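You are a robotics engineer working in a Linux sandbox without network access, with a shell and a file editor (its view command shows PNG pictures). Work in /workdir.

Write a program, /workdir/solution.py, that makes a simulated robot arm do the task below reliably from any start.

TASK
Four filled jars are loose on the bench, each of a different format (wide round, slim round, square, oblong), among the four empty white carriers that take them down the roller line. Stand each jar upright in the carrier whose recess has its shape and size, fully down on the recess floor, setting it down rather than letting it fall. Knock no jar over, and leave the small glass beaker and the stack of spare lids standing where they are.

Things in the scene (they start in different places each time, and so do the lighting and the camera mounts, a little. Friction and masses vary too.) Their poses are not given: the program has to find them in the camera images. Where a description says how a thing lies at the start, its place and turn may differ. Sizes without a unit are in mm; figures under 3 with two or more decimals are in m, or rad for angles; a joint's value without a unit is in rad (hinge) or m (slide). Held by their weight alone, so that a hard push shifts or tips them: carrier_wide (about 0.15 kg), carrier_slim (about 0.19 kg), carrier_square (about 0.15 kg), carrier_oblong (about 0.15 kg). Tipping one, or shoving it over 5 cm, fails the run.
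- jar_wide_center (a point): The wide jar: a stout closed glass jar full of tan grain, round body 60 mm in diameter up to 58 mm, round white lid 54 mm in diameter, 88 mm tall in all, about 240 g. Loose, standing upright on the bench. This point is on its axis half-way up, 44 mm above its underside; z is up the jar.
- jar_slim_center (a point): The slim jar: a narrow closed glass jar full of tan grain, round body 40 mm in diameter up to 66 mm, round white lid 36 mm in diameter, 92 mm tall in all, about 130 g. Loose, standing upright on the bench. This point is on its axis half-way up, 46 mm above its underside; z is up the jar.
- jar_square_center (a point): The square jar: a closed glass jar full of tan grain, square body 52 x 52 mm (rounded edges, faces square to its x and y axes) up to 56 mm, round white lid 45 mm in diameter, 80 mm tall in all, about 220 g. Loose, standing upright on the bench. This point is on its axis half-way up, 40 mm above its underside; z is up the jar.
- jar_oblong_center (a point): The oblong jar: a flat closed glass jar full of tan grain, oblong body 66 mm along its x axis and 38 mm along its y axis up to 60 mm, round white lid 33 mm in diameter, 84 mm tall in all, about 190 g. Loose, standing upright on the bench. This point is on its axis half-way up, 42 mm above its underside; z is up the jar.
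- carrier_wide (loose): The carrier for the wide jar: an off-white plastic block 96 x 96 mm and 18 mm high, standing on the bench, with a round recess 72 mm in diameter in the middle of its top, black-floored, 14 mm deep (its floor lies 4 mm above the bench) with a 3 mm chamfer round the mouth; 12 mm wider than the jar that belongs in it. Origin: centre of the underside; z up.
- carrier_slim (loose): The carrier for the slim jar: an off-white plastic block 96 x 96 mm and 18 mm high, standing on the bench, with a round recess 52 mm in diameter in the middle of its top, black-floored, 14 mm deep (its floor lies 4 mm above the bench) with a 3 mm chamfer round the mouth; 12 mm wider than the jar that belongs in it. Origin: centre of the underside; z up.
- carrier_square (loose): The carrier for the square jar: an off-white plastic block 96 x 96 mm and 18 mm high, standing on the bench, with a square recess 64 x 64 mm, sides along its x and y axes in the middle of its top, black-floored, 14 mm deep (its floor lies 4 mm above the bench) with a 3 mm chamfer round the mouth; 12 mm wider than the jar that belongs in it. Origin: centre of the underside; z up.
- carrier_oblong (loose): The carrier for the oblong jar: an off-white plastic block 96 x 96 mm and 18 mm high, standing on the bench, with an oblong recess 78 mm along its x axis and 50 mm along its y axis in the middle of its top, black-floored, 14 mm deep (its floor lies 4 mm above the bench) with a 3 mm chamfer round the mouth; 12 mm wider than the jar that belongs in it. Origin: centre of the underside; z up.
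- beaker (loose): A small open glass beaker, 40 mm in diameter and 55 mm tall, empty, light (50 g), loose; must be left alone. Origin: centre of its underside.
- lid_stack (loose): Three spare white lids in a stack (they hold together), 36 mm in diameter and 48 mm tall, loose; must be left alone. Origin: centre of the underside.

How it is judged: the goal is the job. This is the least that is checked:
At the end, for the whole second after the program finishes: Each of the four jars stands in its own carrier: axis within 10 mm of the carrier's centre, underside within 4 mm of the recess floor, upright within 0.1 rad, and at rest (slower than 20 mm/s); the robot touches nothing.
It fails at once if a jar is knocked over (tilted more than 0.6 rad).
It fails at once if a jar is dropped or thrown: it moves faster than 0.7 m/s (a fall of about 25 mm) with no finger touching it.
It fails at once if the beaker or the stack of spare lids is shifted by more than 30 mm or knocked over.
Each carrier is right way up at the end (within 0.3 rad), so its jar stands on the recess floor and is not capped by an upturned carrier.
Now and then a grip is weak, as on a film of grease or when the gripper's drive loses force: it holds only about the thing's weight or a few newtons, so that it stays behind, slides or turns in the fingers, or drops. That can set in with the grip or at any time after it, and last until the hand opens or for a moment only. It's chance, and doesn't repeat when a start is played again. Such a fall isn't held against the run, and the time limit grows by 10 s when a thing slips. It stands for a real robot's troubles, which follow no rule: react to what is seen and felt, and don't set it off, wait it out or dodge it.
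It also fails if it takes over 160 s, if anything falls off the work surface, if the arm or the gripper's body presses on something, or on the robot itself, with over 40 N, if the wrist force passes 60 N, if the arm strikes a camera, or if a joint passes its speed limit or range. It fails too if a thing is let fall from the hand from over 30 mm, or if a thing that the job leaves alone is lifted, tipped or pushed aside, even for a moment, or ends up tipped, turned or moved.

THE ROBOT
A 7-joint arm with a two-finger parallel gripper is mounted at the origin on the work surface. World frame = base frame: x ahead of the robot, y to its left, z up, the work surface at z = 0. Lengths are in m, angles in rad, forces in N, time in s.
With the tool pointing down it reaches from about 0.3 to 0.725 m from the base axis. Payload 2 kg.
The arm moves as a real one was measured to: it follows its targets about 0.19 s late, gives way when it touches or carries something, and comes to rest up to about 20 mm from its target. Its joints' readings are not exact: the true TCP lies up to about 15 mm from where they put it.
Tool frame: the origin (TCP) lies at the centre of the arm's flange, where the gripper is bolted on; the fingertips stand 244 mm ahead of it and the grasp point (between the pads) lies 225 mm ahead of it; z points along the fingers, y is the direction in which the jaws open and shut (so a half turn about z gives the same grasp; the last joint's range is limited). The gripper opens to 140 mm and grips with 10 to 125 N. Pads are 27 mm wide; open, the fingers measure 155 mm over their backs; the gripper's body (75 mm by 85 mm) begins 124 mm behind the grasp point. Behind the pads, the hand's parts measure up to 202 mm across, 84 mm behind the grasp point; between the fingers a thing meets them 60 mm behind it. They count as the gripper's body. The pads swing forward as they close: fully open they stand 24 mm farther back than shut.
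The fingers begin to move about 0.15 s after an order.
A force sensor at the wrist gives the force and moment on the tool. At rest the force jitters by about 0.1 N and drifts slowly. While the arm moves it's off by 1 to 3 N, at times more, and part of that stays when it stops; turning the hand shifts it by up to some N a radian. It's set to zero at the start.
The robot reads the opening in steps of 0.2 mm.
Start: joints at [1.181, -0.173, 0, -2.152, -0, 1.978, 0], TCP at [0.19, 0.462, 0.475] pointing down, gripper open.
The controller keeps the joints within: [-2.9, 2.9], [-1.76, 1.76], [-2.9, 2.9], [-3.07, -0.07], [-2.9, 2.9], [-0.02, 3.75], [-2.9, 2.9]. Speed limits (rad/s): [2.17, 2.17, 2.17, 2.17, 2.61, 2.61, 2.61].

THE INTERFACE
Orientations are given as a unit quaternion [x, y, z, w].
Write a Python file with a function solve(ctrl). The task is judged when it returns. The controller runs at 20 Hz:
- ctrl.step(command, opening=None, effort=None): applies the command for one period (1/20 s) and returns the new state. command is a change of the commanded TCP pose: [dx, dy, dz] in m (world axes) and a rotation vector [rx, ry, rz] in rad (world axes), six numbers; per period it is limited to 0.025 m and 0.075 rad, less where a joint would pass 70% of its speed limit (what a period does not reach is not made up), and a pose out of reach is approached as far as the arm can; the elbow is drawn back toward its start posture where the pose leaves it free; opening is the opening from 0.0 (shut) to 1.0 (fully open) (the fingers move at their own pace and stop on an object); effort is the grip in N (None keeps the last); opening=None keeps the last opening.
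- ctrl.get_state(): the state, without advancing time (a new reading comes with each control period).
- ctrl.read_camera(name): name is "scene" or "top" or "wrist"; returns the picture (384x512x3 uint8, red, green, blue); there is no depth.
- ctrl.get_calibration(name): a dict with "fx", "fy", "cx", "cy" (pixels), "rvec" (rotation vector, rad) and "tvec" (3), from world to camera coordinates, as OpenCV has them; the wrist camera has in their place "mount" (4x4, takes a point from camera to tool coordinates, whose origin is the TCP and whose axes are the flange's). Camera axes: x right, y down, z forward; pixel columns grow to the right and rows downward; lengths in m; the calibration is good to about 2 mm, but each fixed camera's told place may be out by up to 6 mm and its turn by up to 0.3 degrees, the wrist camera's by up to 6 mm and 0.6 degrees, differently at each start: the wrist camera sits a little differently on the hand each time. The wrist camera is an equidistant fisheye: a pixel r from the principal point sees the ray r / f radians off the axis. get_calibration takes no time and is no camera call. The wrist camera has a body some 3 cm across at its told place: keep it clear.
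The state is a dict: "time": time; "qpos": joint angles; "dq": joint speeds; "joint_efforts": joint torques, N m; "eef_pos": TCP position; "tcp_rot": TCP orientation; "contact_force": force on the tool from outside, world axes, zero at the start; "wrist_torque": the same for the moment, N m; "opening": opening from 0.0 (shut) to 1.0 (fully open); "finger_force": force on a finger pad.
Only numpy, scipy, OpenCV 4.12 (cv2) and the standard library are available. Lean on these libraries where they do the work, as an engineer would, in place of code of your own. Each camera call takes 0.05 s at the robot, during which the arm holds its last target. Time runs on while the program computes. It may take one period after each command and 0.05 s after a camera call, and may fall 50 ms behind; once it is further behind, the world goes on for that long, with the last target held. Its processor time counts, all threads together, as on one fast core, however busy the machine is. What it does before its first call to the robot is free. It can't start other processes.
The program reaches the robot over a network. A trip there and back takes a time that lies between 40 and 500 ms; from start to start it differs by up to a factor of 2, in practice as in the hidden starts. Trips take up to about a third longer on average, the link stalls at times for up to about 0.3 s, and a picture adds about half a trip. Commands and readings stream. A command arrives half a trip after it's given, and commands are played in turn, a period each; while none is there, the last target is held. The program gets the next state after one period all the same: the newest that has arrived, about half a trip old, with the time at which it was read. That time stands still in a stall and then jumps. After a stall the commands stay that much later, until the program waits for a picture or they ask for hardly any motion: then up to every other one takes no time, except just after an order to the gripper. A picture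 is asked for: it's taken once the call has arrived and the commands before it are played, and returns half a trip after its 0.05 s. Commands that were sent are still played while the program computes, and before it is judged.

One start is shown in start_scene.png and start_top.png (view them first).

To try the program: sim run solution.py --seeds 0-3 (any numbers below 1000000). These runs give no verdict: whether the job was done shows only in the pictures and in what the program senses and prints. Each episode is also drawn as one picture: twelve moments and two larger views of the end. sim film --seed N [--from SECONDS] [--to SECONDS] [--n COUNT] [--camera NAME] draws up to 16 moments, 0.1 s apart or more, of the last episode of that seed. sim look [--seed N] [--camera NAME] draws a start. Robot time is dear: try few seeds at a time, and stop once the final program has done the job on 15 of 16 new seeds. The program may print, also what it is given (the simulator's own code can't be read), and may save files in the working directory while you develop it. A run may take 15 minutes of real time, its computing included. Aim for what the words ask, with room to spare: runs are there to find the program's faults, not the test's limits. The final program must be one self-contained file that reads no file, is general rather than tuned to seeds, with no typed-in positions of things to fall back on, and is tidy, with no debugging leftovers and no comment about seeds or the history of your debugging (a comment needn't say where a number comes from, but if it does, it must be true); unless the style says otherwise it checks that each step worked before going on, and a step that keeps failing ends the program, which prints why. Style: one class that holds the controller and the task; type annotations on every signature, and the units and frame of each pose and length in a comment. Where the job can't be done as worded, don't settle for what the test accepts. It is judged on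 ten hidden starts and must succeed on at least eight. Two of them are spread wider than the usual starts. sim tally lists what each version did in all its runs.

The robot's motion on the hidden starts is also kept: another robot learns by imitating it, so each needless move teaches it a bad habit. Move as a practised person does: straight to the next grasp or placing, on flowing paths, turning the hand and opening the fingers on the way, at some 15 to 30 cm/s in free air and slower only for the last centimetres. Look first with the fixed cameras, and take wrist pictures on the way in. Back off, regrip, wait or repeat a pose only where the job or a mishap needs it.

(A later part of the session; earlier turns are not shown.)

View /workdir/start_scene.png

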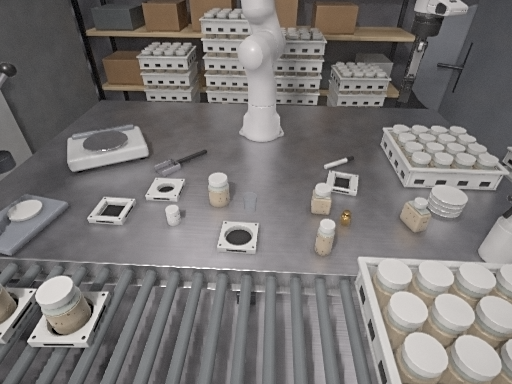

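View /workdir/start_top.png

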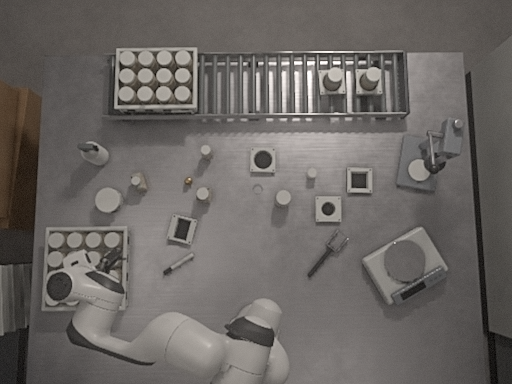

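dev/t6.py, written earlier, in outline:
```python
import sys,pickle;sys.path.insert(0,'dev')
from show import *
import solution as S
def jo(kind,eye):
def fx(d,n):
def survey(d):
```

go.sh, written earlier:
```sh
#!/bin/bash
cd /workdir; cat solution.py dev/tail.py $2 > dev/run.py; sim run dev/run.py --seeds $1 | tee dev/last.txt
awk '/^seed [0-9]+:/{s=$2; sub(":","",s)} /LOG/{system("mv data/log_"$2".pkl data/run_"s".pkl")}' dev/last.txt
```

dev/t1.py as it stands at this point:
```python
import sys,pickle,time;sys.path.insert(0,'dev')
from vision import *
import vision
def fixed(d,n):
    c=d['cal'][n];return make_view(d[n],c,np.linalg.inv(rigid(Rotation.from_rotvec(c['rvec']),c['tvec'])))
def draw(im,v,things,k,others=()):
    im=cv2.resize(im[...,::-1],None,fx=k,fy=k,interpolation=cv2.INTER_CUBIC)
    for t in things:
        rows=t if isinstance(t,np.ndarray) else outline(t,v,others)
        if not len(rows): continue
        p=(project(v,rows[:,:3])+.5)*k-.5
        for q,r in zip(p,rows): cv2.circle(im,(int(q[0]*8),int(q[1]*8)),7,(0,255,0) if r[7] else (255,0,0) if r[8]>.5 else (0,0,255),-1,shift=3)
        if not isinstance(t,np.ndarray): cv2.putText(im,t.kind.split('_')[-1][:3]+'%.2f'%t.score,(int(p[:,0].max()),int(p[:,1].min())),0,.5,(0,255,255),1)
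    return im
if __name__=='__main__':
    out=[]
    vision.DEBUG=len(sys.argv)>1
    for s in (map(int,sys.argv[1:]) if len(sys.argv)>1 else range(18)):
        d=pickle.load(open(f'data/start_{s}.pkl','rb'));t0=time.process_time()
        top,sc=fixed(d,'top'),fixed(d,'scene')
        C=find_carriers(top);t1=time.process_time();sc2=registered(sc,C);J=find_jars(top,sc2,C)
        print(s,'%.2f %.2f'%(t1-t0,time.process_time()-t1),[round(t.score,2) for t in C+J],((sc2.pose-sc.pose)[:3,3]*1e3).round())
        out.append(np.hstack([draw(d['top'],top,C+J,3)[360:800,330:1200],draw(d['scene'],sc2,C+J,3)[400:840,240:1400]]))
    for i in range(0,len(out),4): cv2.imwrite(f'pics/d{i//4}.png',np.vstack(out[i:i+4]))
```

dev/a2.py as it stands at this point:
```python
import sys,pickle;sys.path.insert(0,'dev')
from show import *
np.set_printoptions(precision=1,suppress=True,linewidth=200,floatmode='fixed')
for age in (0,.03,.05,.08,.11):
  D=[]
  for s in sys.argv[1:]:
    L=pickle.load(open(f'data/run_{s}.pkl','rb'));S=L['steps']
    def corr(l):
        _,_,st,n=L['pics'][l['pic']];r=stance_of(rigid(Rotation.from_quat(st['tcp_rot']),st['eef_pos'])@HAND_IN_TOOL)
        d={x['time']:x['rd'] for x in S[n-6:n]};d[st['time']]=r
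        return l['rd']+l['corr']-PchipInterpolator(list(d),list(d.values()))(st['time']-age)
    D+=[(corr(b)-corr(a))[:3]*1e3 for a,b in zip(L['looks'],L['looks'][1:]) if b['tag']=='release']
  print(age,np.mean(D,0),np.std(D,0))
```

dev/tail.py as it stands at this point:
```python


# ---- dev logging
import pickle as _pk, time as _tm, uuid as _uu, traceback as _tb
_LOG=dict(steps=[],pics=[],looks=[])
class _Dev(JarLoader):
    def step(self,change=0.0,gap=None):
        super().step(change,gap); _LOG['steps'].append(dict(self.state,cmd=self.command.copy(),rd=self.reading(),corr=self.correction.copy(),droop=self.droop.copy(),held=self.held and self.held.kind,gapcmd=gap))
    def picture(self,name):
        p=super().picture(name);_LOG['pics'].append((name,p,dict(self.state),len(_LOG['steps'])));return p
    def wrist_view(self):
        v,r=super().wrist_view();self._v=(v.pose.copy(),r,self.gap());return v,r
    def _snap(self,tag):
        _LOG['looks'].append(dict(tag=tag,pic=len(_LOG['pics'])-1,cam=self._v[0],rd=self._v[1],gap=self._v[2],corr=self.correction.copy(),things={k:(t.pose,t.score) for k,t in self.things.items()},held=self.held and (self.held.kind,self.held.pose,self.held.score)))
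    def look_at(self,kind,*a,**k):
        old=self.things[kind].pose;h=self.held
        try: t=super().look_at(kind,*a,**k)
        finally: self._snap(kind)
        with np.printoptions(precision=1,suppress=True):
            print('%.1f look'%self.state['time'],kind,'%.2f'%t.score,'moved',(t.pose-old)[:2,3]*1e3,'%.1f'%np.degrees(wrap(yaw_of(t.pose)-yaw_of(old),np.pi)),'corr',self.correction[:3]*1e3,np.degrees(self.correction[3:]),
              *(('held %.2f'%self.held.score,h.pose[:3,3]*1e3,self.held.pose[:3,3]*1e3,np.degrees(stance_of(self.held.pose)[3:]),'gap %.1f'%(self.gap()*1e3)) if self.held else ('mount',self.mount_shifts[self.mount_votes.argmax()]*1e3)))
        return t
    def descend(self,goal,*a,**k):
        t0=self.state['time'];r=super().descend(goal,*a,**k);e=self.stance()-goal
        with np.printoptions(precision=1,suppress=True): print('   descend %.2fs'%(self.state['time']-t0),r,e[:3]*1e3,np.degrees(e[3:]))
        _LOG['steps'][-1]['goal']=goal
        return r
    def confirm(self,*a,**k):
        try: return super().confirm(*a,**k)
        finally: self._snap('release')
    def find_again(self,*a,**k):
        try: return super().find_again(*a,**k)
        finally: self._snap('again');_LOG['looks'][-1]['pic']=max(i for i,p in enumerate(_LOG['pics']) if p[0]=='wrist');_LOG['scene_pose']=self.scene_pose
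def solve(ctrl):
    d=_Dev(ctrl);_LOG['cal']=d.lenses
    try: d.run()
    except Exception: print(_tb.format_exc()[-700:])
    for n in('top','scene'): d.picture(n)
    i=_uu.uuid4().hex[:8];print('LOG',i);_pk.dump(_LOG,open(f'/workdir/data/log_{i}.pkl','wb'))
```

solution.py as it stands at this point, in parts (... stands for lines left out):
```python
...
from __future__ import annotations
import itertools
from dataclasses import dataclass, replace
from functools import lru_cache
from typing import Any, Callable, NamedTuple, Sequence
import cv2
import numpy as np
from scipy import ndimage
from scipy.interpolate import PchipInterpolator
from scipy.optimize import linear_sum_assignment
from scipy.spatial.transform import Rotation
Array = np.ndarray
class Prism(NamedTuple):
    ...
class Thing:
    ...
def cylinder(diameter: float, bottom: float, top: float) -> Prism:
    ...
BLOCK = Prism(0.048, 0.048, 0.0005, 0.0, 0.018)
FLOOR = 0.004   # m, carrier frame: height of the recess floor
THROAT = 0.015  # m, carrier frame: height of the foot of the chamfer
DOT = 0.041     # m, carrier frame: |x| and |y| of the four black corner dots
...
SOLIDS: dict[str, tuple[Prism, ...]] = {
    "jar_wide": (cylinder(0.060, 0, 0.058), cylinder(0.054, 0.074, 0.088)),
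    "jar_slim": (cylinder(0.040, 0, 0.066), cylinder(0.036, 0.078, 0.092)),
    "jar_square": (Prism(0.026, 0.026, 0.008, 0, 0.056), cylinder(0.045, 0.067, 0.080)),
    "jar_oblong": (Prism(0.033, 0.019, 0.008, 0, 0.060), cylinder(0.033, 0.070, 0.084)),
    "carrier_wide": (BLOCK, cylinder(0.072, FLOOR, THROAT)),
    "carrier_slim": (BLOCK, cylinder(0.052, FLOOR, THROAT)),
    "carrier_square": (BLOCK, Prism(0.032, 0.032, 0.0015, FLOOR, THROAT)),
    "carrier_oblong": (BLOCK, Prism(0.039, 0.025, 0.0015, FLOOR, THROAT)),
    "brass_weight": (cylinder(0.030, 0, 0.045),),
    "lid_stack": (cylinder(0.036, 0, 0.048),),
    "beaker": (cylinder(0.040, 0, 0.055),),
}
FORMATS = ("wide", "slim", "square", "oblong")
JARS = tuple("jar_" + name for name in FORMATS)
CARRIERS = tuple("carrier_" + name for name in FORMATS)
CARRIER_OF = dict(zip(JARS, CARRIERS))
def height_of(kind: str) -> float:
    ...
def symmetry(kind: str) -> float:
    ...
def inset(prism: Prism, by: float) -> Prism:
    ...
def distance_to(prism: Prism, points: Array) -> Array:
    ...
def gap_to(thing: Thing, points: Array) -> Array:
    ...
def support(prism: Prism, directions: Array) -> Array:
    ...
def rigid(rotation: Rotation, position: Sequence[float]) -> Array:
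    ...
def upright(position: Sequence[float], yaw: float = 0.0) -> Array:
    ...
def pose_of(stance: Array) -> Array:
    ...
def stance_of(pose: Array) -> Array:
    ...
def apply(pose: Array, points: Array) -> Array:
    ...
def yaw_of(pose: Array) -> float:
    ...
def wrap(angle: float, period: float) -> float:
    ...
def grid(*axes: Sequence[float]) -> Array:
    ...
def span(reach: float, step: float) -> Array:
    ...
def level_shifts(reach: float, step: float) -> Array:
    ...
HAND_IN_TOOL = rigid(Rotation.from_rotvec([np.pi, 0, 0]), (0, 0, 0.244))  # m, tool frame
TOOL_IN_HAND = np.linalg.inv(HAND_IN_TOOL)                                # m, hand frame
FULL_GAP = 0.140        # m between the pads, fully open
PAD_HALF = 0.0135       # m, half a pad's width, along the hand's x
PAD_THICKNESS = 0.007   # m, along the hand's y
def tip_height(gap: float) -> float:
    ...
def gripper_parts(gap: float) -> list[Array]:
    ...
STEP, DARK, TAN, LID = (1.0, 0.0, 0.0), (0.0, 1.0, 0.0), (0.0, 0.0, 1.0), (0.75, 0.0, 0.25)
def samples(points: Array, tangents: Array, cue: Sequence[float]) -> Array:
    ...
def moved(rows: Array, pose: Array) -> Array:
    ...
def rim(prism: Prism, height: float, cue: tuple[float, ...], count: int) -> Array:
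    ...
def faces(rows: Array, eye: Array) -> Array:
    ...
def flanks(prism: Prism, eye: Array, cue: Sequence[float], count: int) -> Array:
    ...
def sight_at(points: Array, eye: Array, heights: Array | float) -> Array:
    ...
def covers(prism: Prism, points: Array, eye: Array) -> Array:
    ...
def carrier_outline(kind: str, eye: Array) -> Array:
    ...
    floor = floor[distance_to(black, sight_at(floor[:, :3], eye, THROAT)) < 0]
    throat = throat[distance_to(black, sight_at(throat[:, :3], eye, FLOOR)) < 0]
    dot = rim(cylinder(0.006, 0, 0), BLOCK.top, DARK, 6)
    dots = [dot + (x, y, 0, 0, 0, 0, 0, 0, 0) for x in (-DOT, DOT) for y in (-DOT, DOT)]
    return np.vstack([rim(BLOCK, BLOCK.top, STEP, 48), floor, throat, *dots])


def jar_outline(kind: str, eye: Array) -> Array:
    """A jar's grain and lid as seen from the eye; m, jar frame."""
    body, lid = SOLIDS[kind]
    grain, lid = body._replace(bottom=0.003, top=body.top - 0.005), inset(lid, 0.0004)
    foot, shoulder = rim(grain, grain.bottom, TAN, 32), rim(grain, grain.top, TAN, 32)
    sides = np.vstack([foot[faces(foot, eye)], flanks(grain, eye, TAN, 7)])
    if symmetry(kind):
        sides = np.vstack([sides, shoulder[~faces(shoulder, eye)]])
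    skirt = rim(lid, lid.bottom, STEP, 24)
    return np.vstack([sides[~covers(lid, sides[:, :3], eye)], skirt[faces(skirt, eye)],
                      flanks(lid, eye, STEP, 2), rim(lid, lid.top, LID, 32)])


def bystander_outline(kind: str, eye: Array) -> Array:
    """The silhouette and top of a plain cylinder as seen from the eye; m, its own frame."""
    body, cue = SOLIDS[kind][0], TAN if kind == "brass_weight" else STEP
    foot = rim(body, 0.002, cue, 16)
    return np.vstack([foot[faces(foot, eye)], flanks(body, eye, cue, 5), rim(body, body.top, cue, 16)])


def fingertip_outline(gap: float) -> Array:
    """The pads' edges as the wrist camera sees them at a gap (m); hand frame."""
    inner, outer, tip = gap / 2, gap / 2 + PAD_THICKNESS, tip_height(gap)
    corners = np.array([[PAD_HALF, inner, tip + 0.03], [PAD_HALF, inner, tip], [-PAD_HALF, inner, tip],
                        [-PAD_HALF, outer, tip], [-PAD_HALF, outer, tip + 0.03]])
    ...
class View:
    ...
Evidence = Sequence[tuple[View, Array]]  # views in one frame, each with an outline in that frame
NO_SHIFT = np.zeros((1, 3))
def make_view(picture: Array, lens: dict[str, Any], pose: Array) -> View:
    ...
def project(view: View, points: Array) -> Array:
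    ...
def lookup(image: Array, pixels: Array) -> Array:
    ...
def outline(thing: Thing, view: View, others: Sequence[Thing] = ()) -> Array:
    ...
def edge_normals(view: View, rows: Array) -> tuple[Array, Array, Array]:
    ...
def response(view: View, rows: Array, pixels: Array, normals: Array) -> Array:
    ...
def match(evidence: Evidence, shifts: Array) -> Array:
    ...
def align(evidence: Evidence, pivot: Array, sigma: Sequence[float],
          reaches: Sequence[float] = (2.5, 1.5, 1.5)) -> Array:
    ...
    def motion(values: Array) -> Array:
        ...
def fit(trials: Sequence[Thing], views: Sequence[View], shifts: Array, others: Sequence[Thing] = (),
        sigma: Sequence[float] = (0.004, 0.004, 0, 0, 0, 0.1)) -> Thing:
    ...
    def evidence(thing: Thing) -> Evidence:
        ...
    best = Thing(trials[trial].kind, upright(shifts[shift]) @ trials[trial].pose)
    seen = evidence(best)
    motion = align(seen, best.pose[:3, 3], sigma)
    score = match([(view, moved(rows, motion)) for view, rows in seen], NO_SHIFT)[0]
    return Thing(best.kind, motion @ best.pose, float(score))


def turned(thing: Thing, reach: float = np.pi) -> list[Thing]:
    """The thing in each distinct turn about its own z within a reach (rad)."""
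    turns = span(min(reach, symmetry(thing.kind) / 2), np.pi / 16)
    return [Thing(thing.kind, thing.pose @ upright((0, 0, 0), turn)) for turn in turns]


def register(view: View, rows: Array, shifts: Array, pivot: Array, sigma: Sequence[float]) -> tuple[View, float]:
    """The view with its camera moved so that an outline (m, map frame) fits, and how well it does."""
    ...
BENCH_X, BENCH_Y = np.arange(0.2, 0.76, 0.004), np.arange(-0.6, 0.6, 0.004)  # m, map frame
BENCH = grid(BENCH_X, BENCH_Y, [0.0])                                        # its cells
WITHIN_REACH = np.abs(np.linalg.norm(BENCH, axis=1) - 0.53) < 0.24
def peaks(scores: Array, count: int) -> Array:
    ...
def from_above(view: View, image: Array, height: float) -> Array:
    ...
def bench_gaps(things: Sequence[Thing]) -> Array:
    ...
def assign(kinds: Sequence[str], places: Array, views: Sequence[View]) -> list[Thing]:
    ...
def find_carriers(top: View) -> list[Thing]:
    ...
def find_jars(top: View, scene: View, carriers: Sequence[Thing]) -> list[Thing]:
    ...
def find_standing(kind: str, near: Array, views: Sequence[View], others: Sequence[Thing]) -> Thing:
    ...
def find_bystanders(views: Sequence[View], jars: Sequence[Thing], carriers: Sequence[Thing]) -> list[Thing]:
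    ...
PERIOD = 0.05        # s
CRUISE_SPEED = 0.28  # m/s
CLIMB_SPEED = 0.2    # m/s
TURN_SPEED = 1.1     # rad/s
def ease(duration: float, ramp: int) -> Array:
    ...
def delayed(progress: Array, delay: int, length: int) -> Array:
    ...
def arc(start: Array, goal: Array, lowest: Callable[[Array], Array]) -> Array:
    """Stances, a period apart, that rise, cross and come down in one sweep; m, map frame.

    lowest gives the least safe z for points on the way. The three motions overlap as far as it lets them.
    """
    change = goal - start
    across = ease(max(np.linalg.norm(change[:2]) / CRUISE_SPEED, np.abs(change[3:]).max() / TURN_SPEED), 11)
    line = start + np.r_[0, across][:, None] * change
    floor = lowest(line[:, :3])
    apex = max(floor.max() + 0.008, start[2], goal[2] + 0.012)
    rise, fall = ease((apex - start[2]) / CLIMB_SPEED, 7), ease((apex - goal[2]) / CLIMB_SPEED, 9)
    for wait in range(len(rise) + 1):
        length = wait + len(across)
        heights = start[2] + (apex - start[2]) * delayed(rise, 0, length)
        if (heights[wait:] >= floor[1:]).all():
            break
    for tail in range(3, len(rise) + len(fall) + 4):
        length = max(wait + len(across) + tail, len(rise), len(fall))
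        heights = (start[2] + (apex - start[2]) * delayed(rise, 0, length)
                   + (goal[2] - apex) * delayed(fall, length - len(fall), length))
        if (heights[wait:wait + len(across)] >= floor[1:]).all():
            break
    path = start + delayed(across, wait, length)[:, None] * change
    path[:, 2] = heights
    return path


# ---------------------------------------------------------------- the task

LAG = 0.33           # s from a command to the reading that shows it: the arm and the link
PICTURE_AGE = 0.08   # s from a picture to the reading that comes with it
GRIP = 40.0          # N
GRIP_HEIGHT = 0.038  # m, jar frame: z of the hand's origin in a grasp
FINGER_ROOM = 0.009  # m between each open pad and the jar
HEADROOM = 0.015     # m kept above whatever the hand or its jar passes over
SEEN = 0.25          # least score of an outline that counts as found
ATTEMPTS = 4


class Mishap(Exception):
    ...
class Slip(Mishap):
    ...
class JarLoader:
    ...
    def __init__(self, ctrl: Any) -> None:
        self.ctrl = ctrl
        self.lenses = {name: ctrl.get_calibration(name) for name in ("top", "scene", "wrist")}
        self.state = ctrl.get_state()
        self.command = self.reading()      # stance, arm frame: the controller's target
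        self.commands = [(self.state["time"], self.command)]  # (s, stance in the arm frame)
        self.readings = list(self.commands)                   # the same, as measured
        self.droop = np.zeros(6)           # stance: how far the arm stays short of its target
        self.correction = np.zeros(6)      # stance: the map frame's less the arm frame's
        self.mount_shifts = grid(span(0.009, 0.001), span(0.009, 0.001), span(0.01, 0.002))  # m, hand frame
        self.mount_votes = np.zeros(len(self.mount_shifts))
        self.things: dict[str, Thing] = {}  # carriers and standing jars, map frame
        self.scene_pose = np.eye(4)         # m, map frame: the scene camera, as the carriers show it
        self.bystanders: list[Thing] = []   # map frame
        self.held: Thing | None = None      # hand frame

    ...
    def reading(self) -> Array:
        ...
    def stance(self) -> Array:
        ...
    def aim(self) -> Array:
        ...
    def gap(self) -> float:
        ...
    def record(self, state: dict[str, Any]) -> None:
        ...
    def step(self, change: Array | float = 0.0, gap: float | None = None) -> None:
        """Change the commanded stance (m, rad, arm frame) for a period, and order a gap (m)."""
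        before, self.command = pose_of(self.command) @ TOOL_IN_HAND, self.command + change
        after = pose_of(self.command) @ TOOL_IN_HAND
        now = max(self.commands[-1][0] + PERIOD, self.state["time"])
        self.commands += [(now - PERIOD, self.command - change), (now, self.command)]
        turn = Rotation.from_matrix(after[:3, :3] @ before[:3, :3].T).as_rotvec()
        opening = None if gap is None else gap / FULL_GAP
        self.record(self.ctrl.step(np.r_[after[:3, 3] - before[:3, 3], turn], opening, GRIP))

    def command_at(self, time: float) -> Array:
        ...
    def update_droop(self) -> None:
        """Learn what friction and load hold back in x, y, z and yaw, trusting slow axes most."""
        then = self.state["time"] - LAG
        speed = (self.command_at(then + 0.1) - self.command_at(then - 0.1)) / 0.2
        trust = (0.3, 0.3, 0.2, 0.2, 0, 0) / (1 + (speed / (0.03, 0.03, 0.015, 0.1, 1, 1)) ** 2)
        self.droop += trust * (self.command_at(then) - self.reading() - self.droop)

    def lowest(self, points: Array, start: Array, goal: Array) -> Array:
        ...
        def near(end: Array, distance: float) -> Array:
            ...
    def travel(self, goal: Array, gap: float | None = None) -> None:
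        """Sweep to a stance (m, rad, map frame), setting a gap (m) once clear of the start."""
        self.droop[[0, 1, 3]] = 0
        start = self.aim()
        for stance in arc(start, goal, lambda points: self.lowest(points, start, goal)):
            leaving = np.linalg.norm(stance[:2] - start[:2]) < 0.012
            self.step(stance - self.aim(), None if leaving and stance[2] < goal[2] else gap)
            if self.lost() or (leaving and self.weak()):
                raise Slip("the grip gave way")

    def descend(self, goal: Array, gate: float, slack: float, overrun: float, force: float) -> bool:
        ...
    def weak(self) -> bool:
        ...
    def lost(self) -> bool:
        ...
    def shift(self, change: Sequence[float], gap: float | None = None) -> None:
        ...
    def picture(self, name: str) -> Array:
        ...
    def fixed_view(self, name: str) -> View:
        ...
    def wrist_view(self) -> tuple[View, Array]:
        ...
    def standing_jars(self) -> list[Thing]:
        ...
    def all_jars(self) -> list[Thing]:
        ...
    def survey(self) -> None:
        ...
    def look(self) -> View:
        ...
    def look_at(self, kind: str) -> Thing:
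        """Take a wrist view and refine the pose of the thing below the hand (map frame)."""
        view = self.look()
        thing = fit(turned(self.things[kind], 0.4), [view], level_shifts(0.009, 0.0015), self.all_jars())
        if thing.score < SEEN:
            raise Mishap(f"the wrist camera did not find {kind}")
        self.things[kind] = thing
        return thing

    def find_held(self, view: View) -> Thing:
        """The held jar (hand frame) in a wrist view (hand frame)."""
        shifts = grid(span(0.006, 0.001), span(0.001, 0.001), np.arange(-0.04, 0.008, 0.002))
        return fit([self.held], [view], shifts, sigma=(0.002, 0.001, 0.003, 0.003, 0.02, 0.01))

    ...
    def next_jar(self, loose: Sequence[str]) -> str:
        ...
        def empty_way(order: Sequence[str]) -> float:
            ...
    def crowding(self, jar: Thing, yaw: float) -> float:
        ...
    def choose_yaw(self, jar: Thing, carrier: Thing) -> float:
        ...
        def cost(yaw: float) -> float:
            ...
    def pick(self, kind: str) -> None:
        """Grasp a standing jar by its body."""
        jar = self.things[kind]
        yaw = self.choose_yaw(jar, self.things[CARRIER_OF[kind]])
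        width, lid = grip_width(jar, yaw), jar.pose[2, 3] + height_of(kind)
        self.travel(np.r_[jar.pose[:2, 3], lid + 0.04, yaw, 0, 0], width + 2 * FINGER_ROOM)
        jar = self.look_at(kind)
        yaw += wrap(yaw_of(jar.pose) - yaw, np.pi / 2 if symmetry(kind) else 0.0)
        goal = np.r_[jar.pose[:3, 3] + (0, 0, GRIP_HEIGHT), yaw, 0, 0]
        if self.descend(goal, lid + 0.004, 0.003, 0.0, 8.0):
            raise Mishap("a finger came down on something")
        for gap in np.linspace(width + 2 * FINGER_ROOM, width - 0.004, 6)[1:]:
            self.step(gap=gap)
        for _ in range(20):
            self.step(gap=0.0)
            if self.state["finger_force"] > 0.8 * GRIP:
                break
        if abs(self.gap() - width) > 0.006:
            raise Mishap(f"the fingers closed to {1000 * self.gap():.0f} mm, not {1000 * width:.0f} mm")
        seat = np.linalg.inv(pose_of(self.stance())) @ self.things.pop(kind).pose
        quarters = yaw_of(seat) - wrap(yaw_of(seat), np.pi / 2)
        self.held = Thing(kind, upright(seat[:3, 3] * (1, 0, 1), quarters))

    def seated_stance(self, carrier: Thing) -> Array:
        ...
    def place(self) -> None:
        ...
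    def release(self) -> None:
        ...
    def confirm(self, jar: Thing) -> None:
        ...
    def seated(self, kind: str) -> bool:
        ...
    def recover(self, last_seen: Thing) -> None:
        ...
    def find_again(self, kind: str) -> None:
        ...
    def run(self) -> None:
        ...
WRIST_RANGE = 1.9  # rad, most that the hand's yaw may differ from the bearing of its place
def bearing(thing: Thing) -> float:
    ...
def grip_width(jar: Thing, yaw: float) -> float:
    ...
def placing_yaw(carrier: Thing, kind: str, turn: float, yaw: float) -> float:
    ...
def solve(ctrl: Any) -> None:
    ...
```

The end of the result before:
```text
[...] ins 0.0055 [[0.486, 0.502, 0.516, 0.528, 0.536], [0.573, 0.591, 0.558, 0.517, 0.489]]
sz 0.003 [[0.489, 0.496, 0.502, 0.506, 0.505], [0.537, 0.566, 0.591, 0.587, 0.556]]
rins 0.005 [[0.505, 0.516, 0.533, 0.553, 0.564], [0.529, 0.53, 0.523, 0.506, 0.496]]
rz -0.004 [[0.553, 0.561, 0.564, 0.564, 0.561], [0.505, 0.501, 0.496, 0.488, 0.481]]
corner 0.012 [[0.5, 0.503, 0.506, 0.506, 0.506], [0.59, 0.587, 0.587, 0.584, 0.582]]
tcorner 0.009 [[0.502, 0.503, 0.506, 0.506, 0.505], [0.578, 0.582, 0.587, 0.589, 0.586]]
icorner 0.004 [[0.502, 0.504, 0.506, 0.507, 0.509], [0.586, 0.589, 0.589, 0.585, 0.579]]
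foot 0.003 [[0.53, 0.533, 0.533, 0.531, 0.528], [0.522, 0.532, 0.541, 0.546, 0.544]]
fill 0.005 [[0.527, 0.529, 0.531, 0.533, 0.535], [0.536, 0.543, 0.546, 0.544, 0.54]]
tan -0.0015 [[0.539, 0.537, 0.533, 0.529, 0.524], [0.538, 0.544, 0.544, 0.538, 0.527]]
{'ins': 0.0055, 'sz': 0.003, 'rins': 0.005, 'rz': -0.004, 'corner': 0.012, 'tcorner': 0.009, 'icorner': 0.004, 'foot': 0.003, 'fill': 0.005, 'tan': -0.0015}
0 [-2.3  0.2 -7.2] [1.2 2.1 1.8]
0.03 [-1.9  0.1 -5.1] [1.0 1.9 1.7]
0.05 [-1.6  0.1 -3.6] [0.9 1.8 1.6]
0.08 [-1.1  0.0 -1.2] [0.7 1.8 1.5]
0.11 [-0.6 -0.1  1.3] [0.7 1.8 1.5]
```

```bash
cd /workdir; export OMP_NUM_THREADS=1; python3 - <<'E'
s=open('solution.py').read()
def rep(a,b,new):
    global s
    i=s.index(a);j=s.index(b,i);s=s[:i]+new+s[j:]
rep("def jar_outline(","def bystander_outline",'''def jar_outline(kind: str, eye: Array) -> Array:
    """A jar's band of grain, glass shoulder and lid as seen from the eye; m, jar frame."""
    body, lid = SOLIDS[kind]
    grain, lid = inset(body, -0.001)._replace(bottom=0.003, top=body.top - 0.004), inset(lid, 0.0004)
    foot, crown = rim(grain, grain.bottom, TAN, 32), rim(grain, grain.top, TAN, 40)
    edges = [foot[faces(foot, eye)], flanks(grain, eye, TAN, 7)]
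    if symmetry(kind):  # from above, a flat-sided jar shows a ring of grain all round its shoulder
        shoulder = rim(inset(body, 0.005), body.top + 0.003, TAN, 40)
        from_side = eye[2] < 1.5 * np.hypot(eye[0], eye[1])
        edges.append(crown[~faces(crown, eye)])
    else:
        shoulder, from_side = rim(inset(body, 0.0005), body.top + 0.001, TAN, 32), True
    shoulder = shoulder[faces(shoulder, eye)] if from_side else shoulder
    edges = np.vstack([*edges, shoulder * (1, 1, 1, -1, -1, -1, 1, 1, 1)])
    skirt = rim(lid, lid.bottom, STEP, 24)
    return np.vstack([edges[~covers(lid, edges[:, :3], eye)], skirt[faces(skirt, eye)],
                      flanks(lid, eye, STEP, 2), rim(lid, lid.top, LID, 32)])


''')
s=s.replace("PICTURE_AGE = 0.08 ","PICTURE_AGE = 0.1  ")
open('solution.py','w').write(s)
E
cat > dev/t7.py <<'E'
import sys,pickle,time,glob;sys.path.insert(0,'dev')
from t6 import *
np.set_printoptions(precision=1,suppress=True,linewidth=200,floatmode='fixed')
def sy(t): return np.degrees(wrap(yaw_of(t.pose),symmetry(t.kind)))
for s in range(18):
    t0=time.process_time();top,sc,C,J=survey(pickle.load(open(f'data/start_{s}.pkl','rb')))
    print(s,[round(t.score,2) for t in J],'%.1f %.1f'%(sy(J[2]),sy(J[3])),[[round(x.score,2) for x in [fit(turned(Thing(k,j.pose)),[top,sc],level_shifts(.006,.003)) for k in JARS]] for j in J[1::2]])
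for s in sys.argv[1:]:
    L=pickle.load(open(f'data/run_{s}.pkl','rb'))
    for l in L['looks']:
        im,v=load(L,l);H=pose_of(l['rd']+l['corr'])
        if l['held']:
            t=fit(turned(Thing(*l['held'][:2]),0),[v],grid(span(0.006, 0.001), span(0.001, 0.001), np.arange(-0.04, 0.02, 0.002)),sigma=(0.002, 0.001, 0.003, 0.003, 0.02, 0.05))
            print('   held',t.kind,l['held'][1][:3,3]*1e3,t.pose[:3,3]*1e3,np.degrees(stance_of(t.pose)[3:]),'%.2f'%t.score)
        elif l['tag'] in JARS:
            v.pose=H@v.pose;t0=Thing(l['tag'],l['things'][l['tag']][0]);t=fit(turned(t0),[v],level_shifts(.006,.0015))
            print(s,t.kind,'%.1f %.1f %.2f'%(sy(t0),sy(t),t.score),(t.pose-t0.pose)[:3,3]*1e3)
E
python3 dev/t7.py 0 1 2
```

```text
0 [0.48, 0.53, 0.57, 0.46] -3.8 -14.3 [[0.2, 0.53, 0.23, 0.25], [0.21, 0.35, 0.27, 0.45]]
1 [0.55, 0.5, 0.48, 0.35] -17.4 75.1 [[0.14, 0.5, 0.17, 0.22], [0.19, 0.21, 0.27, 0.36]]
2 [0.52, 0.52, 0.52, 0.42] -10.1 22.7 [[0.14, 0.52, 0.22, 0.22], [0.17, 0.27, 0.31, 0.42]]
3 [0.55, 0.51, 0.45, 0.41] 12.7 15.3 [[0.12, 0.51, 0.17, 0.25], [0.22, 0.28, 0.26, 0.41]]
4 [0.49, 0.51, 0.44, 0.52] 30.1 23.1 [[0.18, 0.51, 0.2, 0.27], [0.25, 0.24, 0.31, 0.52]]
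5 [0.51, 0.52, 0.56, 0.51] -3.6 -79.9 [[0.23, 0.52, 0.27, 0.24], [0.23, 0.23, 0.29, 0.51]]
6 [0.49, 0.42, 0.47, 0.48] -16.4 -35.3 [[0.15, 0.42, 0.17, 0.22], [0.21, 0.21, 0.25, 0.47]]
7 [0.52, 0.44, 0.55, 0.44] 40.2 -89.5 [[0.2, 0.44, 0.24, 0.27], [0.21, 0.24, 0.26, 0.44]]
8 [0.52, 0.55, 0.55, 0.51] -23.7 55.1 [[0.2, 0.55, 0.27, 0.26], [0.23, 0.26, 0.3, 0.51]]
9 [0.54, 0.47, 0.57, 0.52] -32.2 -69.0 [[0.19, 0.47, 0.23, 0.22], [0.24, 0.25, 0.3, 0.52]]
10 [0.61, 0.51, 0.52, 0.47] -42.5 8.5 [[0.19, 0.51, 0.25, 0.28], [0.16, 0.3, 0.28, 0.48]]
11 [0.5, 0.48, 0.5, 0.48] 39.5 -8.0 [[0.22, 0.48, 0.22, 0.25], [0.21, 0.2, 0.25, 0.47]]
12 [0.46, 0.48, 0.56, 0.44] -0.4 -20.3 [[0.15, 0.47, 0.19, 0.24], [0.2, 0.23, 0.25, 0.44]]
13 [0.53, 0.46, 0.57, 0.44] 21.8 -38.3 [[0.15, 0.46, 0.17, 0.21], [0.18, 0.26, 0.24, 0.43]]
14 [0.54, 0.43, 0.52, 0.47] 14.5 22.7 [[0.14, 0.43, 0.18, 0.19], [0.22, 0.26, 0.31, 0.47]]
15 [0.56, 0.48, 0.51, 0.48] -22.5 -67.4 [[0.17, 0.48, 0.18, 0.21], [0.21, 0.25, 0.25, 0.48]]
16 [0.55, 0.45, 0.56, 0.36] 43.6 43.0 [[0.17, 0.45, 0.17, 0.21], [0.15, 0.23, 0.22, 0.38]]
17 [0.47, 0.53, 0.57, 0.43] -43.4 74.6 [[0.22, 0.53, 0.26, 0.23], [0.24, 0.23, 0.27, 0.42]]
0 jar_oblong -11.5 -12.1 0.57 [-0.0 -0.3  0.0]
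   held jar_oblong [  4.2   0.7 -40.5] [  5.5   0.7 -42.2] [-89.7   0.0  -0.0] 0.64
0 jar_square -4.9 -4.7 0.66 [0.1 0.1 0.0]
   held jar_square [  1.0   0.9 -39.1] [  1.5   0.9 -39.5] [0.8 0.0 0.0] 0.58
0 jar_wide 0.0 0.0 0.51 [ 0.6 -0.0  0.0]
   held jar_wide [ -2.6   0.7 -37.5] [ -1.3   0.5 -38.8] [-0.0  0.1  0.0] 0.62
0 jar_slim 0.0 0.0 0.56 [ 0.3 -0.2  0.0]
   held jar_slim [ -0.2   0.8 -39.6] [  0.2   0.6 -39.7] [-0.2 -1.0 -0.0] 0.48
1 jar_oblong 81.9 79.3 0.51 [-0.7 -1.1  0.0]
   held jar_oblong [ -0.4  -0.0 -39.7] [  0.7  -0.0 -41.9] [ 0.2  0.1 -0.0] 0.57
1 jar_wide 0.0 0.0 0.59 [ 0.3 -0.1  0.0]
   held jar_wide [  3.8   0.0 -41.6] [  5.0   0.0 -42.8] [-0.1  0.3  0.1] 0.58
1 jar_square -19.2 -19.5 0.68 [ 0.4 -0.1  0.0]
   held jar_square [ -3.2   0.2 -39.8] [ -2.0  -0.0 -41.4] [-0.3  0.3  0.1] 0.66
1 jar_slim 0.0 0.0 0.59 [ 0.3 -0.1  0.0]
   held jar_slim [ -7.3  -0.1 -38.9] [ -5.8  -0.2 -41.5] [-0.1  0.5  0.0] 0.59
2 jar_wide 0.0 0.0 0.49 [ 0.0 -0.1  0.0]
   held jar_wide [ -5.9   0.1 -32.9] [ -5.2   0.0 -33.3] [-89.9   0.2  -0.1] 0.51
2 jar_slim 0.0 0.0 0.47 [-0.2  0.0  0.0]
2 jar_slim 0.0 0.0 0.46 [ 0.1 -0.1  0.0]
   held jar_slim [  9.1   0.8 -41.5] [  9.3   0.7 -40.0] [ 0.0 -1.5  0.0] 0.38
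2 jar_oblong 15.3 17.9 0.58 [ 0.1 -0.2  0.0]
   held jar_oblong [  2.9   0.1 -38.7] [ -1.1   0.5 -37.0] [ 0.9  0.5 -0.0] 0.44
2 jar_square 10.9 3.1 0.56 [-0.3  0.2  0.0]
   held jar_square [  2.2   0.2 -39.7] [  2.3   0.1 -39.7] [-4.6 -0.6 -0.1] 0.57
```

```bash
cd /workdir; python3 - <<'E'
s=open('solution.py').read()
def rep(a,b,new):
    global s
    i=s.index(a);j=s.index(b,i);s=s[:i]+new+s[j:]
def sub(a,b):
    global s
    assert a in s,a
    s=s.replace(a,b)
sub('''def turned(thing: Thing, reach: float = np.pi) -> list[Thing]:
    """The thing in each distinct turn about its own z within a reach (rad)."""
    turns = span(min(reach, symmetry(thing.kind) / 2), np.pi / 16)''','''def turned(thing: Thing, reach: float = np.pi, step: float = np.pi / 16) -> list[Thing]:
    """The thing in each distinct turn about its own z within a reach, a step apart (rad)."""
    turns = span(min(reach, symmetry(thing.kind) / 2), step)''')
sub("trust = (0.3, 0.3, 0.2, 0.2, 0, 0) /","trust = (0.09, 0.09, 0.2, 0.15, 0, 0) /")
sub('''        self.droop[[0, 1, 3]] = 0
''','''        inward, low = (0.006, 0.004) if self.held else (0.004, 0.0025)  # m, usual droop coming down
        self.droop = np.r_[inward * goal[:2] / np.linalg.norm(goal[:2]), low, 0, 0, 0]
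''')
sub("np.abs(change[3:]).max() / TURN_SPEED), 11)","np.abs(change[3:]).max() / TURN_SPEED), 12)")
sub("for tail in range(3, len(rise) + len(fall) + 4)","for tail in range(4, len(rise) + len(fall) + 5)")
sub("goal[2] + 0.012)\n","goal[2] + 0.015)\n")
sub("opening, GRIP))","opening, self.effort))\n        if self.weak():\n            self.effort = FIRM_GRIP")
sub("GRIP = 40.0          # N\n","GRIP = 40.0          # N\nFIRM_GRIP = 90.0     # N, once a grip is felt to weaken\n")
sub("        self.droop = np.zeros(6) ","        self.effort = GRIP                 # N\n        self.droop = np.zeros(6) ")
sub("        self.held = Thing(kind, upright(seat","        self.held = Thing(kind, upright(seat")
sub('''        for gap in np.linspace(width''','''        self.effort = GRIP
        for gap in np.linspace(width''')
sub('''        thing = fit(turned(self.things[kind], 0.4), [view], level_shifts(0.009, 0.0015), self.all_jars())
''','''        thing = fit(turned(self.things[kind], 0.8 if kind in JARS else 0.2), [view], level_shifts(0.009, 0.0015),
                    self.all_jars())
        thing = fit(turned(thing, 0.1, 0.05), [view], level_shifts(0.001, 0.001), self.all_jars())
''')
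rep("        shifts = grid(span(0.006, 0.001), span(0.001","\n    # ------",'''        shifts = grid(span(0.006, 0.001), span(0.001, 0.001), np.arange(-0.04, 0.02, 0.002))
        spin = 0.05 if symmetry(self.held.kind) else 0.0
        return fit([self.held], [view], shifts, sigma=(0.002, 0.001, 0.003, 0.003, 0.02, spin))
''')
open('solution.py','w').write(s)
t=open('dev/tail.py').read()
t=t.replace("super().step(change,gap);","w=self.weak();super().step(change,gap)\n        if w!=self.weak(): print('%.2f WEAK'%self.state['time'],not w,'%.1f %.1f'%(self.state['finger_force'],self.gap()*1e3))\n       ")
open('dev/tail.py','w').write(t)
E
dev/go.sh 3-6
```

```text
seed 3: ran (46.51 s, 1.53 s of it while the program computed)
  peaks (forces smoothed over 0.04 s; joint_speed as a share of its limit): {'wrist_N': 8.75, 'joint_speed': 0.49}
  printed:
    3.2 look jar_square 0.54 moved [-0.2 -0.3] -3.9 corr [-7.4 -3.2 -6.8] [ 0.6  0.8 -0.2] mount [0. 0. 6.]
       descend 1.05s False [ 2.  -2.  21.1] [ 0.7  0.2 -0.4]
    5.03 WEAK True 9.5 51.5
    jar_square at 5.0 s: the grip gave way
       descend 0.45s False [ 7.6 -3.8 10.8] [ 1.1 -0.5 -0.1]
    found again [0.35232095 0.24900049 0.        ] 0.46883466837454035
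    8.3 look jar_square 0.63 moved [ 0.  -0.2] -0.6 corr [-8.5 -4.5 -3.1] [1.  1.6 0.1] mount [0. 0. 6.]
       descend 0.97s False [-1.3  0.7 17.2] [-0.2  0.5 -0.2]
    13.2 look carrier_square 0.93 moved [-0.  -0.5] 0.3 corr [-1.4  4.3 -4.8] [0.9 0.9 0.9] held 0.65 [ -0.1  -0.  -39.3] [ -0.1   0.1 -39.5] [ 0.5  0.3 -0. ] gap 50.2
       descend 1.78s True [1.8 0.4 0.6] [0.1 0.7 0.9]
    jar_square set down at 15.4 s: 3.1 mm off centre, 0.4 mm above the floor, 0.51
    17.9 look jar_wide 0.60 moved [-0.7 -0.3] 0.9 corr [-5.5  2.2 -6.7] [1.  1.5 1.2] mount [0. 0. 6.]
       descend 1.00s False [ 1.9 -0.7 19.1] [0.2 0.7 1. ]
    21.6 look carrier_wide 0.94 moved [0.1 0. ] 0.4 corr [-4.6  1.7 -5.6] [0.9 1.5 1. ] held 0.61 [ -2.3   0.  -39.8] [ -1.8   0.1 -40.3] [ 0.   0.4 -0. ] gap 57.2
       descend 1.20s True [-0.6 -1.5 -2.4] [-0.   1.2 -0.2]
    jar_wide set down at 23.2 s: 4.1 mm off centre, -0.4 mm above the floor, 0.54
    25.3 look jar_oblong 0.63 moved [-2.1 -0.6] -3.0 corr [-8.2 -1.7 -3.9] [1.  1.3 0.7] mount [0. 0. 6.]
       descend 0.85s False [ 1.2  2.6 24.2] [0.3 0.8 0.7]
    26.86 WEAK True 24.9 36.9
    jar_oblong at 26.9 s: the grip gave way
       descend 0.40s True [ 6.4  5.5 10.7] [ 0.8 -0.1  0.7]
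    found again [0.47177783 0.15216606 0.        ] 0.5304936192193567
    30.1 look jar_oblong 0.65 moved [-0.1 -0. ] 0.2 corr [-8.9 -1.2 -3.7] [1.  0.9 0.5] mount [0. 0. 6.]
       descend 0.91s False [ 0.6  1.9 19.1] [-0.6  0.6 -0.1]
    33.6 look carrier_oblong 0.87 moved [-0.1 -0.2] -0.4 corr [-10.2  -3.5  -6.6] [1.  0.9 0.3] held 0.60 [ -1.6  -0.  -40.1] [ -1.    0.1 -41.5] [ 0.2 -0.   0. ] gap 36.3
       descend 1.25s True [ 1.2  0.5 -3.3] [ 0.1  1.2 -0.1]
    jar_oblong set down at 35.2 s: 1.0 mm off centre, -2.4 mm above the floor, 0.49
    37.4 look jar_slim 0.55 moved [-1.8  0.1] 0.0 corr [-7.9  1.9 -5.6] [1.2 1.1 0.8] mount [0. 0. 6.]
       descend 0.90s False [ 1.1  1.4 18.3] [-0.2  0.5 -0.8]
    42.0 look carrier_slim 0.98 moved [-0.   0.2] 0.4 corr [-1.3  2.9 -4.8] [0.9 0.6 1.3] held 0.62 [ -1.3  -0.  -40.2] [ -1.3   0.  -41.1] [-0.   0.2  0. ] gap 38.1
       descend 1.45s True [ 0.5 -0.3 -3.4] [0.  1.  0.2]
    jar_slim set down at 43.9 s: 0.7 mm off centre, -3.2 mm above the floor, 0.54
    LOG 1dc91e0e
seed 4: ran (38.02 s, 1.24 s of it while the program computed)
  peaks (forces smoothed over 0.04 s; joint_speed as a share of its limit): {'wrist_N': 7.76, 'joint_speed': 0.39}
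  printed:
    4.3 look jar_oblong 0.64 moved [ 0.2 -0.7] 5.9 corr [-12.6   4.8   0.5] [0.7 1.2 0.2] mount [-1.  0.  0.]
       descend 1.32s False [ 0.6  2.9 26.5] [-1.1  0.5  0. ]
    8.2 look carrier_oblong 0.97 moved [-0.1 -0.1] -0.5 corr [-12.1   7.5  -7.1] [0.5 1.6 0.7] held 0.63 [ -1.5  -0.  -38.4] [ -1.4   0.  -35. ] [ 0.3  0.1 -0. ] gap 36.7
       descend 1.28s True [ 1.5  2.  -4.4] [-0.1  0.9 -0.1]
    jar_oblong set down at 10.0 s: 2.5 mm off centre, -4.4 mm above the floor, 0.56
    12.1 look jar_slim 0.61 moved [ 0.2 -0.2] 0.8 corr [-9.5 11.8 -7. ] [0.6 1.3 1.1] mount [-1.  0.  0.]
       descend 0.97s False [ 2.   0.3 24.1] [-0.4  0.7 -0.3]
    16.8 look carrier_slim 0.90 moved [-0.1 -0.1] -0.7 corr [-12.1   3.1  -3.7] [0.5 0.8 0.3] held 0.58 [ -2.4  -0.  -39.2] [ -1.   -0.  -43.1] [-0.   0.5  0. ] gap 38.1
       descend 1.48s True [ 0.2  1.4 -4.1] [-0.1  1.1  0.1]
    jar_slim set down at 18.7 s: 1.0 mm off centre, -7.0 mm above the floor, 0.47
    20.7 look jar_wide 0.62 moved [0.3 0.2] 0.4 corr [-11.9   7.3  -3.3] [0.4 1.3 0.4] mount [-1.  0.  0.]
       descend 1.20s False [ 2.5 -0.1 29.2] [-0.   0.3  0.3]
    25.7 look carrier_wide 0.86 moved [-0.1  0.2] 0.5 corr [-6.4 15.8 -6.2] [0.3 0.8 1.1] held 0.62 [ -1.4   0.  -39.1] [ -0.3  -0.1 -42. ] [-0.   0.5  0. ] gap 57.5
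       descend 1.45s True [ 3.1  0.2 -2.5] [-0.2  0.7  1. ]
    jar_wide set down at 27.6 s: 3.1 mm off centre, -2.2 mm above the floor, 0.60
    29.6 look jar_square 0.67 moved [-0.3  0.4] 10.2 corr [-6.7 13.4 -5.7] [0.4 0.8 1.3] mount [-1.  0.  0.]
       descend 1.26s False [ 0.5  3.5 29. ] [-0.3  0.2  1.1]
    33.4 look carrier_square 0.89 moved [-0.1  0.1] 0.1 corr [-8.9 11.  -4.7] [0.5 1.1 0.8] held 0.69 [ -1.5  -0.  -38.8] [  0.2   0.4 -42.3] [ 0.3  0.8 -0. ] gap 50.2
       descend 1.25s True [ 0.4  0.5 -4.3] [-0.1  0.9  0.3]
    jar_square set down at 35.2 s: 2.2 mm off centre, -2.6 mm above the floor, 0.62
    LOG 8f51440c
seed 5: ran (36.06 s, 1.19 s of it while the program computed)
  peaks (forces smoothed over 0.04 s; joint_speed as a share of its limit): {'wrist_N': 7.3, 'joint_speed': 0.44}
  printed:
    3.4 look jar_oblong 0.60 moved [-0. -0.] -2.7 corr [-7.3 -0.1 -3.5] [1.  1.5 0.3] mount [-4.  1.  2.]
       descend 0.94s False [-0.2 -1.  31.2] [ 1.9  0.4 -0.6]
    8.3 look carrier_oblong 0.93 moved [-0.   0.2] -0.2 corr [-9.8  6.4 -6.6] [1.  0.9 0.8] held 0.58 [  1.1   0.  -40.2] [  1.2   0.8 -43. ] [-179.8    0.1    0. ] gap 36.3
       descend 1.70s True [ 2.5  1.9 -5.2] [-0.2  0.8  0.6]
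    jar_oblong set down at 10.4 s: 3.8 mm off centre, -4.5 mm above the floor, 0.55
    12.2 look jar_slim 0.56 moved [0.3 0. ] 0.3 corr [-7.8  7.6 -5. ] [1.1 0.8 0.7] mount [-4.  2.  2.]
       descend 0.90s False [-1.   2.8 21.6] [-0.2  0.5  0.4]
    16.1 look carrier_slim 0.92 moved [0.2 0.1] 0.1 corr [-4.7 12.1 -5.9] [1.1 1.1 1.1] held 0.59 [  0.7  -0.  -40.2] [  2.2  -0.4 -44.1] [-0.   0.2  0. ] gap 37.8
       descend 1.16s True [ 3.3  0.4 -2.4] [-0.3  0.8  0.3]
    jar_slim set down at 17.7 s: 4.0 mm off centre, -2.4 mm above the floor, 0.50
    19.4 look jar_wide 0.59 moved [ 0. -0.] 0.2 corr [-2.8 11.1 -7.8] [1.  0.6 1.1] mount [-3.  2. -2.]
       descend 1.10s False [-0.6  0.7 23.2] [-0.2  0.1  0.7]
    24.2 look carrier_wide 0.76 moved [0.3 0.4] 0.5 corr [-10.    3.8  -8. ] [1.2 1.1 0.8] held 0.51 [  0.9  -0.  -39.6] [  3.7  -0.  -41.1] [ 0.  -0.3  0. ] gap 57.2
       descend 1.56s True [ 1.9 -1.  -0.8] [0.2 1.1 0. ]
    jar_wide set down at 26.2 s: 2.1 mm off centre, -1.8 mm above the floor, 0.58
    28.0 look jar_square 0.66 moved [-0.5 -0.1] -0.2 corr [-8.7  7.5 -8.2] [1.2 0.9 0.9] mount [-3.  2.  0.]
       descend 0.85s False [ 1.1 -0.  22.5] [-0.3  0.5 -0.5]
    31.7 look carrier_square 0.93 moved [ 0.  -0.2] -0.5 corr [-9.1  1.7 -5.1] [1.1 1.3 0.5] held 0.56 [ -1.8  -0.  -40.1] [ -1.   -0.6 -40.7] [-0.7  0.2  0. ] gap 49.9
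       descend 1.24s True [-0.9  1.7 -1.2] [ 0.1  1.1 -0. ]
    jar_square set down at 33.4 s: 2.8 mm off centre, -1.2 mm above the floor, 0.48
    LOG 7248bc75
seed 6: ran (42.22 s, 0.98 s of it while the program computed)
  peaks (forces smoothed over 0.04 s; joint_speed as a share of its limit): {'wrist_N': 7.77, 'joint_speed': 0.44}
  printed:
    3.4 look jar_square 0.60 moved [ 0.2 -0.2] -0.2 corr [-12.2   2.2  -7.7] [ 0.8  1.1 -0.2] mount [2. 2. 6.]
       descend 1.10s False [ 0.4 -0.3 22.1] [-0.2  0.1 -1. ]
    7.5 look carrier_square 0.91 moved [0.  0.1] 0.2 corr [-9.5  4.6 -4.5] [0.8 1.3 0. ] held 0.63 [  0.1   0.  -39.6] [  2.1   0.2 -41.7] [-90.2  -0.4   0. ] gap 49.9
       descend 1.29s True [-0.9 -2.2 -1.1] [ 0.2  1.5 -0.5]
    jar_square set down at 9.2 s: 5.0 mm off centre, -0.7 mm above the floor, 0.41
    12.1 look jar_slim 0.55 moved [1.2 0.4] 0.4 corr [-7.1  8.  -4.8] [0.9 0.6 1. ] mount [1. 2. 8.]
       descend 0.90s False [ 1.4 -1.  18.7] [0.3 0.7 0. ]
    15.9 look carrier_slim 0.88 moved [-0.2 -0.2] -0.1 corr [-0.8  9.9 -7.5] [1.1 0.8 1.2] held 0.56 [ -1.7   0.  -40.1] [ -1.2  -0.1 -44.4] [-0.   0.7  0. ] gap 37.8
       descend 3.05s False [-2.7  2.7 -3.1] [0.  0.5 0.8]
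    20.2 look carrier_slim 0.87 moved [-0.3 -0.1] 0.1 corr [ 0.   9.1 -1.7] [1.1 0.7 1.2] held 0.58 [ -1.2  -0.1 -44.4] [ -0.6  -0.1 -44.5] [0.  0.4 0. ] gap 37.8
       descend 1.14s True [-0.6  1.4  1. ] [0.3 0.3 1. ]
    jar_slim set down at 21.8 s: 3.6 mm off centre, 0.1 mm above the floor, 0.51
    23.6 look jar_wide 0.60 moved [ 0.1 -0.3] 0.5 corr [-3.6  8.4 -4.4] [0.9 0.4 1.3] mount [1. 2. 8.]
       descend 0.85s False [-0.2  2.7 22.5] [ 0.2 -0.   1.4]
    27.6 look carrier_wide 0.85 moved [-0.2 -0.3] -0.6 corr [-8.3  6.8 -5.5] [0.9 1.7 1.1] held 0.50 [ -0.8  -0.  -40.7] [  1.8  -0.1 -42.9] [ 0.   0.2 -0. ] gap 57.2
       descend 1.15s True [ 2.  -1.1 -2.6] [0.4 1.1 0.5]
    jar_wide set down at 29.1 s: 2.5 mm off centre, -2.2 mm above the floor, 0.50
    31.3 look jar_oblong 0.66 moved [-0.   0.1] -2.2 corr [-3.6  9.1 -4.2] [0.9 1.3 1.1] mount [1. 2. 8.]
       descend 0.90s False [ 0.9 -1.9 18.5] [ 0.6  0.9 -0.5]
    35.6 look carrier_oblong 0.84 moved [-0.1  0. ] -0.0 corr [-9.6  5.8 -8.3] [0.7 1.8 0.2] held 0.57 [ -2.5  -0.  -38.9] [  0.3  -0.7 -40.6] [ 0.   0.1 -0. ] gap 36.5
       descend 1.34s False [ 3.6 -1.4 -4.9] [ 0.4  0.7 -0.6]
    37.9 look carrier_oblong 0.90 moved [0.1 0. ] 0.2 corr [-10.1   5.8  -6.4] [0.8 1.7 0.2] held 0.59 [  0.3  -0.7 -40.6] [ -1.   -0.6 -39.3] [ 0.6  0.8 -0.1] gap 36.5
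       descend 1.19s True [-2.  -1.5 -2.3] [ 0.2  0.7 -0.7]
    jar_oblong set down at 39.5 s: 3.7 mm off centre, -5.7 mm above the floor, 0.51
    LOG ee6cc967
seed 3 drawn, picture: /workdir/pics/film_27_3.png
seed 4 drawn, picture: /workdir/pics/film_27_4.png
seed 5 drawn, picture: /workdir/pics/film_27_5.png
seed 6 drawn, picture: /workdir/pics/film_27_6.png
4 run
```

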